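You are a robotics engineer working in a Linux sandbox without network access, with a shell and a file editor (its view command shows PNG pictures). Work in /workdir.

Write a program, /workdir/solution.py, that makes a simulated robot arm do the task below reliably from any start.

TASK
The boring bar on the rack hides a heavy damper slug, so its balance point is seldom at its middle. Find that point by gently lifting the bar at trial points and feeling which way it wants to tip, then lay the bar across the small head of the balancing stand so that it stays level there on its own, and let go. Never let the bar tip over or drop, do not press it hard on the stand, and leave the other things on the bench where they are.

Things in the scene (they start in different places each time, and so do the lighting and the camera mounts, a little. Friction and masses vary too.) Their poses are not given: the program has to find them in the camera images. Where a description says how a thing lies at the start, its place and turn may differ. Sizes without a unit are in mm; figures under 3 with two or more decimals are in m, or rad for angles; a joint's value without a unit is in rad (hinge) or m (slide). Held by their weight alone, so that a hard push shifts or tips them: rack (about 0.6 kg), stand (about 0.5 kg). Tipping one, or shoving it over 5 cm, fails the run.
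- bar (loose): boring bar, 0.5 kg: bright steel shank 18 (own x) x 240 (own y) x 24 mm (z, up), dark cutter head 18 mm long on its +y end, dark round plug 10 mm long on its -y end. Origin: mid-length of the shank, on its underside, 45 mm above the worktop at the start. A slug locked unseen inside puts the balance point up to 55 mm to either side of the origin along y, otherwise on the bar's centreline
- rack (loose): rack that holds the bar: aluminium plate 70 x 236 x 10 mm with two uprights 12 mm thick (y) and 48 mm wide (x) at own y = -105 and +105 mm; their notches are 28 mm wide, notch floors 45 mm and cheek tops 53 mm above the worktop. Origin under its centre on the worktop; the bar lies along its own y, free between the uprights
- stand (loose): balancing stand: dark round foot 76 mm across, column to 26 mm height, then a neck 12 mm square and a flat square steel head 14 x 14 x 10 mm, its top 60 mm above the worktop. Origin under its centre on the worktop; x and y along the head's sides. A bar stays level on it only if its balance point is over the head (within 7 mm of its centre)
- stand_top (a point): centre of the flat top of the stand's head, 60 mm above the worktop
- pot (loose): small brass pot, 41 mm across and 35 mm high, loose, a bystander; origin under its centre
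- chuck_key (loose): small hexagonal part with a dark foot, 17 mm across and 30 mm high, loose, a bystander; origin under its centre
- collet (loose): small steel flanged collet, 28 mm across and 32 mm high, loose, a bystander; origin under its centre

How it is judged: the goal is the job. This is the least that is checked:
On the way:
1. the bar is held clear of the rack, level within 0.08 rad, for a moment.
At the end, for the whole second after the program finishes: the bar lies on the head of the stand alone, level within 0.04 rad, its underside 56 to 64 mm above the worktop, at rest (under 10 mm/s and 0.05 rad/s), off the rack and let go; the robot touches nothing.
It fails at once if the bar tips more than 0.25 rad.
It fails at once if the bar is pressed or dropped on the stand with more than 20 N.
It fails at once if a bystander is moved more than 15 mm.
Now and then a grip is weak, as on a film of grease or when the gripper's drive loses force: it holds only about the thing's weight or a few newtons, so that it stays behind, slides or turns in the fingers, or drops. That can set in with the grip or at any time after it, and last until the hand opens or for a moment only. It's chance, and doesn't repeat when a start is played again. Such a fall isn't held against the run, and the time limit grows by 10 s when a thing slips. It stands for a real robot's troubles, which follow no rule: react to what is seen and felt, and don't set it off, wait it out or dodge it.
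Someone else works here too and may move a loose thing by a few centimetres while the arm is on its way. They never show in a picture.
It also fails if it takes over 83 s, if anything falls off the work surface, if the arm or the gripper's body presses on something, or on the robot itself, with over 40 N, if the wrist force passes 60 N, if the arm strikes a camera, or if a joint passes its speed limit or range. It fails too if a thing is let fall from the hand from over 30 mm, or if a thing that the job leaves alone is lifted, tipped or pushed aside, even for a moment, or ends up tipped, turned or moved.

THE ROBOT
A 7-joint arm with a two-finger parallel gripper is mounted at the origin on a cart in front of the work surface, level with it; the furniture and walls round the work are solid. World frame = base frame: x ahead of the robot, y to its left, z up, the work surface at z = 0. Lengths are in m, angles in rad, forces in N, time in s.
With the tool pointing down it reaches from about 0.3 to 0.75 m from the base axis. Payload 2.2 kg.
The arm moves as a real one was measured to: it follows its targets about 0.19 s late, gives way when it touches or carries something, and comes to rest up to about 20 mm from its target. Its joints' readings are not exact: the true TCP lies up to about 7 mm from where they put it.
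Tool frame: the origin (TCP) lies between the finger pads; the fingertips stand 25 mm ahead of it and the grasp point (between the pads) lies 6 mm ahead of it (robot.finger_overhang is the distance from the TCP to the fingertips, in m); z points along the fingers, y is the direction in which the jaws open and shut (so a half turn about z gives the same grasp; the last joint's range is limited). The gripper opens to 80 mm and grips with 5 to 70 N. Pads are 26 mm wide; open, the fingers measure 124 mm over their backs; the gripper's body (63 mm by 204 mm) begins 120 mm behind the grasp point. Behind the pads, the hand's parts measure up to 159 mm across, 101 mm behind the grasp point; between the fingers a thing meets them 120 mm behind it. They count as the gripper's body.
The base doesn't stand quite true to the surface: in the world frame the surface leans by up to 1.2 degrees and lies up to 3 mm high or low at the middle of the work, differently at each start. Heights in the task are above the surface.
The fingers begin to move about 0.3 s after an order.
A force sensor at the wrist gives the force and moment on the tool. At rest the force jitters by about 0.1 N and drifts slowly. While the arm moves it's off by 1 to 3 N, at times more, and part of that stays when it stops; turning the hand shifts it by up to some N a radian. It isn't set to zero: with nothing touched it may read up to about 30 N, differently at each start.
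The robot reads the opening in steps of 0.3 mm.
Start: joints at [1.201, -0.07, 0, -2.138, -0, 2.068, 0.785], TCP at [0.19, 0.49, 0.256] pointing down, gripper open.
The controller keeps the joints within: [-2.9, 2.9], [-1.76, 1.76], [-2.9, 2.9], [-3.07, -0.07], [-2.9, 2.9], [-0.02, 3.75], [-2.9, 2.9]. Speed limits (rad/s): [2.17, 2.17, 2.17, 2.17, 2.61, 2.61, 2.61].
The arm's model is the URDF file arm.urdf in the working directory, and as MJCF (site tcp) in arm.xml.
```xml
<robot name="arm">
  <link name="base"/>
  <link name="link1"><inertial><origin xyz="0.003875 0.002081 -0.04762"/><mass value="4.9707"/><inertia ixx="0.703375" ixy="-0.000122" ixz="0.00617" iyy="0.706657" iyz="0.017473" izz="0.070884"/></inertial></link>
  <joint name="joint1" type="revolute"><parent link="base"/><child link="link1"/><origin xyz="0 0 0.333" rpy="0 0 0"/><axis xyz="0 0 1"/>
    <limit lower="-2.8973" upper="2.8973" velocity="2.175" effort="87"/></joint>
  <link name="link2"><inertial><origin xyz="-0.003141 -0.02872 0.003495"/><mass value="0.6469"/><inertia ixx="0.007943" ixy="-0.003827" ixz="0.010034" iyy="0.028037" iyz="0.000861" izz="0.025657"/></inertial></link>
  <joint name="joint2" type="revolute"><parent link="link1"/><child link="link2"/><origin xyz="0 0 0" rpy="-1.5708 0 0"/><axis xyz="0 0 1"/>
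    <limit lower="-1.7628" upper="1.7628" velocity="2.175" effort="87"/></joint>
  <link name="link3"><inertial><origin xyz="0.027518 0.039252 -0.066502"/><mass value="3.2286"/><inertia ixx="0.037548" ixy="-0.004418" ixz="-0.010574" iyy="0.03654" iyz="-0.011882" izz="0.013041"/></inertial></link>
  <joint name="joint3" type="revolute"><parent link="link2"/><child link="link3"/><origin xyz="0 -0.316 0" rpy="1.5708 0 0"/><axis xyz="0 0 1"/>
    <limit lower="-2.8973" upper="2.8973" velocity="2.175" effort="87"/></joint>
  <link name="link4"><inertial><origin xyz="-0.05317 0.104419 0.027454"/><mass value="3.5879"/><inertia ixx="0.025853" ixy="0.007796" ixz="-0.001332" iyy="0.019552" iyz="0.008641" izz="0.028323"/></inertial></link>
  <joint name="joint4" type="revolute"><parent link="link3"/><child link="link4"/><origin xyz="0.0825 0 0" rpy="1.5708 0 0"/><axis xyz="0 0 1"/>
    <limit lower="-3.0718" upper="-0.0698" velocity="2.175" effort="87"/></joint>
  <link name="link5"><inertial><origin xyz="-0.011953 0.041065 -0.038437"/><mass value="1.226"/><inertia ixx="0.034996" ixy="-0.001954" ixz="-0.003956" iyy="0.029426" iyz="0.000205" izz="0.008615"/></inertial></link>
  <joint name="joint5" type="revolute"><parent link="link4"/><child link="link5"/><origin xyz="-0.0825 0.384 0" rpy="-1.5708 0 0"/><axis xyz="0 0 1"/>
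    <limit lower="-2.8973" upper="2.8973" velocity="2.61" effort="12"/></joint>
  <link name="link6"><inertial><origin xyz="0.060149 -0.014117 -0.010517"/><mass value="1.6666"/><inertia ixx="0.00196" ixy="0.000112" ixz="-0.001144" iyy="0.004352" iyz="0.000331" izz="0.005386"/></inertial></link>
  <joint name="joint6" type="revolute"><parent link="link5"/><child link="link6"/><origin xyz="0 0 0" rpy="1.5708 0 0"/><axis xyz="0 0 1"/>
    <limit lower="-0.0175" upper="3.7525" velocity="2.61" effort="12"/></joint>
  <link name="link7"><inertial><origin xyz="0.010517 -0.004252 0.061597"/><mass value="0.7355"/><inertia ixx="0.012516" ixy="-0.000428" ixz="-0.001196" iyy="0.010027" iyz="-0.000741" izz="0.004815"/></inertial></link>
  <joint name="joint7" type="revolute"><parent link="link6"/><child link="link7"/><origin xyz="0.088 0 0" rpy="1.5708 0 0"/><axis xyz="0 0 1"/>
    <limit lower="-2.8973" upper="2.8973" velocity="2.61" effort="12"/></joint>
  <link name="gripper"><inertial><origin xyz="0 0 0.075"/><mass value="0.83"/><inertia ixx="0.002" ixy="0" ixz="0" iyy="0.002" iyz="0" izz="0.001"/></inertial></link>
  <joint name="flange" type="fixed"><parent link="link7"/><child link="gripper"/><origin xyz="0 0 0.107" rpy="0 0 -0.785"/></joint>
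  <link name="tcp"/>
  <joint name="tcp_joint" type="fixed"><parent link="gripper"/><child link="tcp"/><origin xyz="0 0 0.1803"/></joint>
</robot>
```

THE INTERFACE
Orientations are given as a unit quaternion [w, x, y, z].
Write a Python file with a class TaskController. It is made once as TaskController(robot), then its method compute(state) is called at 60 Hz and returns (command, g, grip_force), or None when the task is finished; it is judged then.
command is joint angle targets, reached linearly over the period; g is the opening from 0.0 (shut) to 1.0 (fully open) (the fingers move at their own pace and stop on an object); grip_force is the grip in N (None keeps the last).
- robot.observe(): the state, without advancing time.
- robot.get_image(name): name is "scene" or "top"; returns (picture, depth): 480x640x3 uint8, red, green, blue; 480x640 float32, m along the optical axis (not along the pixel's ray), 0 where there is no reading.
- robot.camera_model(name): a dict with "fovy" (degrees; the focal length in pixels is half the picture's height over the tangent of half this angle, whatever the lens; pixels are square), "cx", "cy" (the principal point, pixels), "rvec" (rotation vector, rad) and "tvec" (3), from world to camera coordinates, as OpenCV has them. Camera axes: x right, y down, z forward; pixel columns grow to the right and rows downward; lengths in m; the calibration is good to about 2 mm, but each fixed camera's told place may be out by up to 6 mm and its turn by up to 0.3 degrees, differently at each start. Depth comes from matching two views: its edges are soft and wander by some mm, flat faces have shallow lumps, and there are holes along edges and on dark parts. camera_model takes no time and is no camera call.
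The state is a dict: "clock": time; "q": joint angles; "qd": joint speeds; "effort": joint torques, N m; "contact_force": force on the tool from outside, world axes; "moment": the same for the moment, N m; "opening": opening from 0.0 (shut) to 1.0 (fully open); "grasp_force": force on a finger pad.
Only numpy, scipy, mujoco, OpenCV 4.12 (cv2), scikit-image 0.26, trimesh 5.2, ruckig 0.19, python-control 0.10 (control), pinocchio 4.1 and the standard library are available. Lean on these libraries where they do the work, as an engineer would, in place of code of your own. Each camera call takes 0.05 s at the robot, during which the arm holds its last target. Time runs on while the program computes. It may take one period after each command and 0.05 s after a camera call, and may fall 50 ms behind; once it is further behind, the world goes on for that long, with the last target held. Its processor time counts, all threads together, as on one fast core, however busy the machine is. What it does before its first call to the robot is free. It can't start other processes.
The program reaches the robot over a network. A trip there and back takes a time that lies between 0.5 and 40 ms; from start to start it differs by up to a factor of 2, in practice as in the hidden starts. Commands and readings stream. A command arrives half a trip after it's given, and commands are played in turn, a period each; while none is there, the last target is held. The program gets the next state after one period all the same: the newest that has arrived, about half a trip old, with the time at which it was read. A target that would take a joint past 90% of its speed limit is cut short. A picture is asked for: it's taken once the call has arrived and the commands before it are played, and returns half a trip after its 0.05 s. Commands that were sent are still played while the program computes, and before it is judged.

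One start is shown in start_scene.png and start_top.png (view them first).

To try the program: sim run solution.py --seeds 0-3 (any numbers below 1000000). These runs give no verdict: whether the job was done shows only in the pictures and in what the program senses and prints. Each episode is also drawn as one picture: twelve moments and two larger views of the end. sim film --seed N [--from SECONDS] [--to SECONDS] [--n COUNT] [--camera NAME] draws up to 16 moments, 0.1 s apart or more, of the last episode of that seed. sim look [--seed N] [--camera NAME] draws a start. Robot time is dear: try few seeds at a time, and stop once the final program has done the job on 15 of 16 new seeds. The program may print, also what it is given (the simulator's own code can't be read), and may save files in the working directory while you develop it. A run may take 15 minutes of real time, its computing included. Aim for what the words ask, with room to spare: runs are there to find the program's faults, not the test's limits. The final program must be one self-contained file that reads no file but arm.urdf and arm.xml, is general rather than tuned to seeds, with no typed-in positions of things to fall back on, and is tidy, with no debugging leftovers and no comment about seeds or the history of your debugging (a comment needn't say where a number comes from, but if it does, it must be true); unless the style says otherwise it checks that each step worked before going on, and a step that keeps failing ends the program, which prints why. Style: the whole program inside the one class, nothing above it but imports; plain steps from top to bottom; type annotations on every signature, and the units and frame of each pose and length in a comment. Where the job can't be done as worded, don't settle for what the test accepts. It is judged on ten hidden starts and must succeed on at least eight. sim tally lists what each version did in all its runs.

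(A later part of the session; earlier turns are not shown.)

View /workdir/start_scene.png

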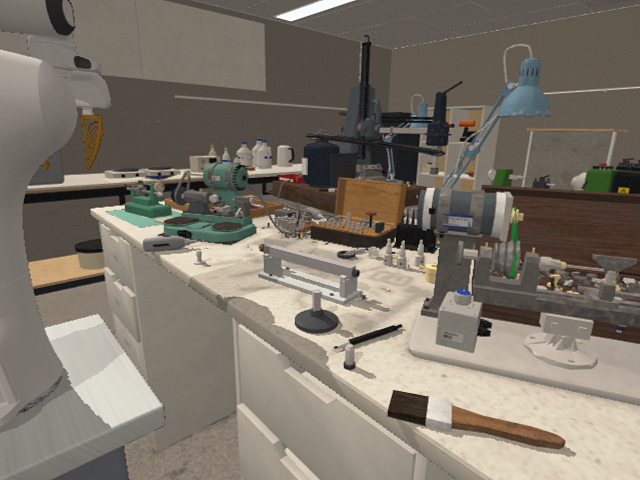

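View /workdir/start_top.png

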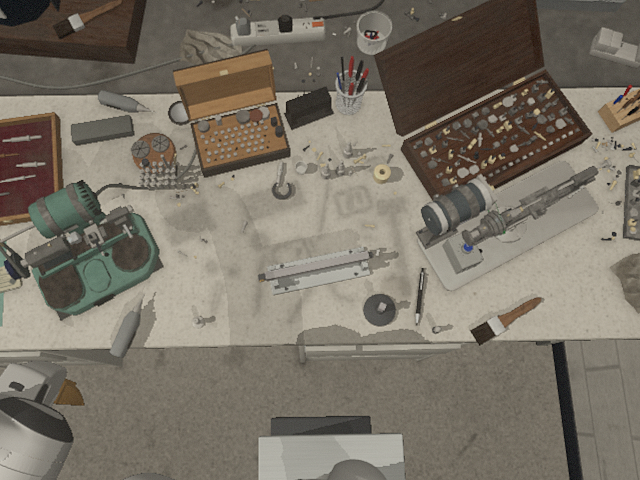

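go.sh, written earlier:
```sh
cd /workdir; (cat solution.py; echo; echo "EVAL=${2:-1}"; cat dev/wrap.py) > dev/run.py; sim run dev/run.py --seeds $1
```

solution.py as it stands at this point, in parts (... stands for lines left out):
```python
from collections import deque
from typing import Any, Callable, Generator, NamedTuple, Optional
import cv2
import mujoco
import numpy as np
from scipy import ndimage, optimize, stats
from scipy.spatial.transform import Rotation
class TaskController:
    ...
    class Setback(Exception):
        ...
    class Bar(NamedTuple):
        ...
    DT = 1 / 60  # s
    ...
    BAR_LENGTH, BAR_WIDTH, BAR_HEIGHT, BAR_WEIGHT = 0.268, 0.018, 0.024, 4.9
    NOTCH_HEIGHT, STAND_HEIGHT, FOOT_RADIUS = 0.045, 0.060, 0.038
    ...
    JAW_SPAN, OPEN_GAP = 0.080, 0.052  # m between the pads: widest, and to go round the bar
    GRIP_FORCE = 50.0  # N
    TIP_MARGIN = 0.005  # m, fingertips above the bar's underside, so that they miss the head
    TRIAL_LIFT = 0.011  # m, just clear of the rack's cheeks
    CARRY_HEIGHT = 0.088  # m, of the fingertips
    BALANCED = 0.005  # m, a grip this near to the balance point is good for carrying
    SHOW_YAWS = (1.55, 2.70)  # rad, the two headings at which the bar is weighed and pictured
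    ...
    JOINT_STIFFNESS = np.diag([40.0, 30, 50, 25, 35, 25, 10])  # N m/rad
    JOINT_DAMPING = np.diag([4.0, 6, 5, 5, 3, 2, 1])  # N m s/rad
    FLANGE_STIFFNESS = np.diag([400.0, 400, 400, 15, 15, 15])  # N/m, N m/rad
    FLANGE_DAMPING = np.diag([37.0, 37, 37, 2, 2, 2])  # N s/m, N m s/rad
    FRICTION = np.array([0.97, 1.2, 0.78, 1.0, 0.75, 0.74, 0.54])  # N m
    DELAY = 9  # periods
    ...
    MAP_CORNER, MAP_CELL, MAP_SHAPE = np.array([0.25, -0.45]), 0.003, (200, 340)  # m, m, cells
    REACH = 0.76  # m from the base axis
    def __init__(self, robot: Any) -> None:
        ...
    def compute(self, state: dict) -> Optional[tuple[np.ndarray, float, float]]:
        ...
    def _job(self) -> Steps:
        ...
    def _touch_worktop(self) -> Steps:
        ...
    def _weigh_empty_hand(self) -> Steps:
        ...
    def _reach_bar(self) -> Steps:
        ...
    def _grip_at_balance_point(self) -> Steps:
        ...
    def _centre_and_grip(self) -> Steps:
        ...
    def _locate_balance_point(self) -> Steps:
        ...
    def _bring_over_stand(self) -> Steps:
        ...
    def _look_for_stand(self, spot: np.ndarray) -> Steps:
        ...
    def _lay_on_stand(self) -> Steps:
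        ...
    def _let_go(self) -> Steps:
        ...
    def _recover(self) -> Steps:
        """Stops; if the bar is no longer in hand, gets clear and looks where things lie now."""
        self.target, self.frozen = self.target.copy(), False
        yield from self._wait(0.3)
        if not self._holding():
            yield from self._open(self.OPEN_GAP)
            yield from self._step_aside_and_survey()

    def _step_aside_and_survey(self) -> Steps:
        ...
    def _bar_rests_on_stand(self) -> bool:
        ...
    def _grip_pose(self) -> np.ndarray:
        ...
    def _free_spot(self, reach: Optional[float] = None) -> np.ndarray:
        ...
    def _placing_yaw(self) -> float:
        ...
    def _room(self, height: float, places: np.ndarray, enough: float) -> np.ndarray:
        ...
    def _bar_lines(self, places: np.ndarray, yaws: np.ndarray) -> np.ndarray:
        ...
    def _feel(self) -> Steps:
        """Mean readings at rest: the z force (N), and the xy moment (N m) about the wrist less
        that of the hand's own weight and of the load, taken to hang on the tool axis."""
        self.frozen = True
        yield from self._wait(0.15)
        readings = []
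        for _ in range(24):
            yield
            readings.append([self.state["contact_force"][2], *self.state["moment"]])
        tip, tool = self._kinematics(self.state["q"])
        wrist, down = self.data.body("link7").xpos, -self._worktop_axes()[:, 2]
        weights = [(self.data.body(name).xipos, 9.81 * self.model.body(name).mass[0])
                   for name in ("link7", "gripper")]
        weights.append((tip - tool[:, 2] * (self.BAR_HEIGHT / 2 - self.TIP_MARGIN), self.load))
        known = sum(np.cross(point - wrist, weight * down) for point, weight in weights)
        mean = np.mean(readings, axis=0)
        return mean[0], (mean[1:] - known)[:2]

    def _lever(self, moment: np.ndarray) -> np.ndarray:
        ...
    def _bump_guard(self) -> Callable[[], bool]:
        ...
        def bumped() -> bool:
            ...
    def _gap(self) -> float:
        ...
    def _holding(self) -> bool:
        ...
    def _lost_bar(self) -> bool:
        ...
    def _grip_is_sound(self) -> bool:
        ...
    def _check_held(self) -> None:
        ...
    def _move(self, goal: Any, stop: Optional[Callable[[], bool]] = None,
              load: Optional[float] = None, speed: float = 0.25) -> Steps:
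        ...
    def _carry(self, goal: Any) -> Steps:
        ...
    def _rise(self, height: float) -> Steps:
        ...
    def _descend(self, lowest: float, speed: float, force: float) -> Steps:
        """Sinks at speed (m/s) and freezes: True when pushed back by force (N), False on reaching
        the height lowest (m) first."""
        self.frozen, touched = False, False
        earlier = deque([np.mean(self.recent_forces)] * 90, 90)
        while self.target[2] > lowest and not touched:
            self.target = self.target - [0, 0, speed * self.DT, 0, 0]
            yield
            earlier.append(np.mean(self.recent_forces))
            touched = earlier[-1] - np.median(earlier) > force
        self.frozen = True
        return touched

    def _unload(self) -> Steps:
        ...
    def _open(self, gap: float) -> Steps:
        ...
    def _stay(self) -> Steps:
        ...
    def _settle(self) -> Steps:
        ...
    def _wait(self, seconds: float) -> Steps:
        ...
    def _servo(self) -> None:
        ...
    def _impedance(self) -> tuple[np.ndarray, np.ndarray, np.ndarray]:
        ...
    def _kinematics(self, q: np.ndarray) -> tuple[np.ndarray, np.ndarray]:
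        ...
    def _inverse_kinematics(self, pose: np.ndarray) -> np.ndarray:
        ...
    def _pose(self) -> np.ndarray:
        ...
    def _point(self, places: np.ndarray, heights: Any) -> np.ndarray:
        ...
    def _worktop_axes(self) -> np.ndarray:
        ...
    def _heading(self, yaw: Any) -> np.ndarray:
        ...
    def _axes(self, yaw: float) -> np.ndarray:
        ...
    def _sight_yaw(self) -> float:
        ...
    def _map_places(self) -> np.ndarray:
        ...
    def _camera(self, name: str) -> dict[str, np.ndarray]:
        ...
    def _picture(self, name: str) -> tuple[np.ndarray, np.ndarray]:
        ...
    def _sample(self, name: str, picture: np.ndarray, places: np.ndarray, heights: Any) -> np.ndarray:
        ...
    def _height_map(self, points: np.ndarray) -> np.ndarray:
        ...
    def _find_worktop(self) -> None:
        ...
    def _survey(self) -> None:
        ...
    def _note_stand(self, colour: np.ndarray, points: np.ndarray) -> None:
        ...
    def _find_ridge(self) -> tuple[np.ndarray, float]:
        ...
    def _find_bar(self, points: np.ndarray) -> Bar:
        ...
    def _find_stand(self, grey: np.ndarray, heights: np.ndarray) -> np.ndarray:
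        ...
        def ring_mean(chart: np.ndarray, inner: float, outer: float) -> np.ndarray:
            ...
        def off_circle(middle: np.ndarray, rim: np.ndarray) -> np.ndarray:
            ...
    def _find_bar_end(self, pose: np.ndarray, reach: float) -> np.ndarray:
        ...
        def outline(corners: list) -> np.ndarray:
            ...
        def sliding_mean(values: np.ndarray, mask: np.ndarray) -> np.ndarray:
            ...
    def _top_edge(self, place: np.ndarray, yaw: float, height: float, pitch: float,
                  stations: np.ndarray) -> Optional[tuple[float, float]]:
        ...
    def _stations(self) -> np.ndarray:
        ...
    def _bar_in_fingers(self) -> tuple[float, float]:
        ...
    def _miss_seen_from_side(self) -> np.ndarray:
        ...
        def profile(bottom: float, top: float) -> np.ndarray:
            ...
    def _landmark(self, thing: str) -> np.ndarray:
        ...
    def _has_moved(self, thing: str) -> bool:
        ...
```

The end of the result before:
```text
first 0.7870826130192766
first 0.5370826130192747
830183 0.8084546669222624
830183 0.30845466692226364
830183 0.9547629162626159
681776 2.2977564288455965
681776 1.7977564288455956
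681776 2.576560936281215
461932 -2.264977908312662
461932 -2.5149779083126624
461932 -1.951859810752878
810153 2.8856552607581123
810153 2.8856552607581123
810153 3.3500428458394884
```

```bash
cd /workdir; python - <<'E'
exec(open('dev/ed.py').read())
rep('''        self.target, self.frozen = self.target.copy(), False
        yield from self._wait(0.3)
''','''        self.frozen = True
        yield from self._wait(0.5)
        yield from self._stay()
''')
save()
E
bash dev/go.sh 5-8 | grep -v drawn | tee dev/out.txt; cd dev; python ev.py $(awk '/^ *log/{print $2}' out.txt)
```

View /workdir/dev/b.png

```text
seed 5: ran (68.51 s, 0.32 s of it while the program computed)
  peaks (forces smoothed over 0.04 s; joint_speed as a share of its limit): {'wrist_N': 5.72, 'joint_speed': 0.83}
  printed:
      bar [0.505 0.085 0.045 1.197 0.   ]
    Trial lift at +0 mm: 5.2 N, acting +47.9 mm from there.
    Trial lift at +48 mm: 5.0 N, acting +7.3 mm from there.
    Trial lift at +55 mm: 4.9 N, acting -7.6 mm from there.
    Trial lift at +48 mm: 5.1 N, acting +4.3 mm from there.
    The balance point is -0.4 mm from the grip.
      in fingers [0.006 0.017]
      miss 0.1 lever [-0.4 -0.8] cam [-6.1 -3.2] turns 2 yaw off 0.0
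    finished at 64.2583
    Done: the bar lies level on the stand.
    log 685954
seed 6: ran (63.38 s, 0.28 s of it while the program computed)
  peaks (forces smoothed over 0.04 s; joint_speed as a share of its limit): {'wrist_N': 5.67, 'joint_speed': 0.75}
  printed:
      bar [ 0.43  -0.027  0.045  1.815  0.   ]
    Trial lift at +0 mm: 5.6 N, acting +47.0 mm from there.
    Trial lift at +47 mm: 5.3 N, acting +5.6 mm from there.
    Trial lift at +53 mm: 5.3 N, acting +1.8 mm from there.
    The balance point is +0.7 mm from the grip.
      in fingers [ 0.002 -0.02 ]
      miss 0.2 lever [0.7 0.3] cam [-4.3 -1.3] turns 2 yaw off -0.15
    finished at 58.875
    Done: the bar lies level on the stand.
    log 149731
seed 7: ran (49.67 s, 0.29 s of it while the program computed)
  peaks (forces smoothed over 0.04 s; joint_speed as a share of its limit): {'wrist_N': 5.52, 'joint_speed': 0.83}
  printed:
      bar [0.572 0.042 0.045 1.124 0.   ]
    Trial lift at +0 mm: 4.7 N, acting -6.2 mm from there.
    Trial lift at -6 mm: 4.8 N, acting -0.6 mm from there.
    The balance point is -3.1 mm from the grip.
      in fingers [0.002 0.025]
      miss -1.6 lever [-3.1 -0.8] cam [-4.2  0.7] turns 1 yaw off 0.0
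    finished at 45.5083
    Done: the bar lies level on the stand.
    log 1059400
seed 8: ran (52.43 s, 0.25 s of it while the program computed)
  peaks (forces smoothed over 0.04 s; joint_speed as a share of its limit): {'wrist_N': 5.68, 'joint_speed': 0.8}; upsets: ['stand was moved 16 mm at 26.0 s']
  printed:
      bar [0.428 0.089 0.045 1.862 0.   ]
    Trial lift at +0 mm: 5.0 N, acting -33.8 mm from there.
    Trial lift at -34 mm: 5.0 N, acting -0.5 mm from there.
    The balance point is -3.9 mm from the grip.
    The stand may have been moved; looking again.
      in fingers [0.004 0.01 ]
      miss 3.5 lever [-3.9  0.1] cam [-4.3 -2.7] turns 1 yaw off 0.0
    finished at 47.9083
    Done: the bar lies level on the stand.
    log 898915
4 run
685954 across at head -2.7389568871033205 along err -1.2748051230499098 len 238.00000000000003 ends [-165.5   -1. ] [72.5 -3.5]
149731 across at head -2.9812722403982908 along err 1.504822537909203 len 238.5000000000001 ends [-169.1   -0.5] [69.4 -4. ]
1059400 across at head 0.259851309146722 along err -1.061377916647684 len 238.99999999999994 ends [-114.8    0.5] [124.2  -0. ]
898915 across at head -1.8713218520740524 along err -0.17859227709642045 len 239.00000000000006 ends [-88.7  -1.5] [150.3  -2.5]
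```

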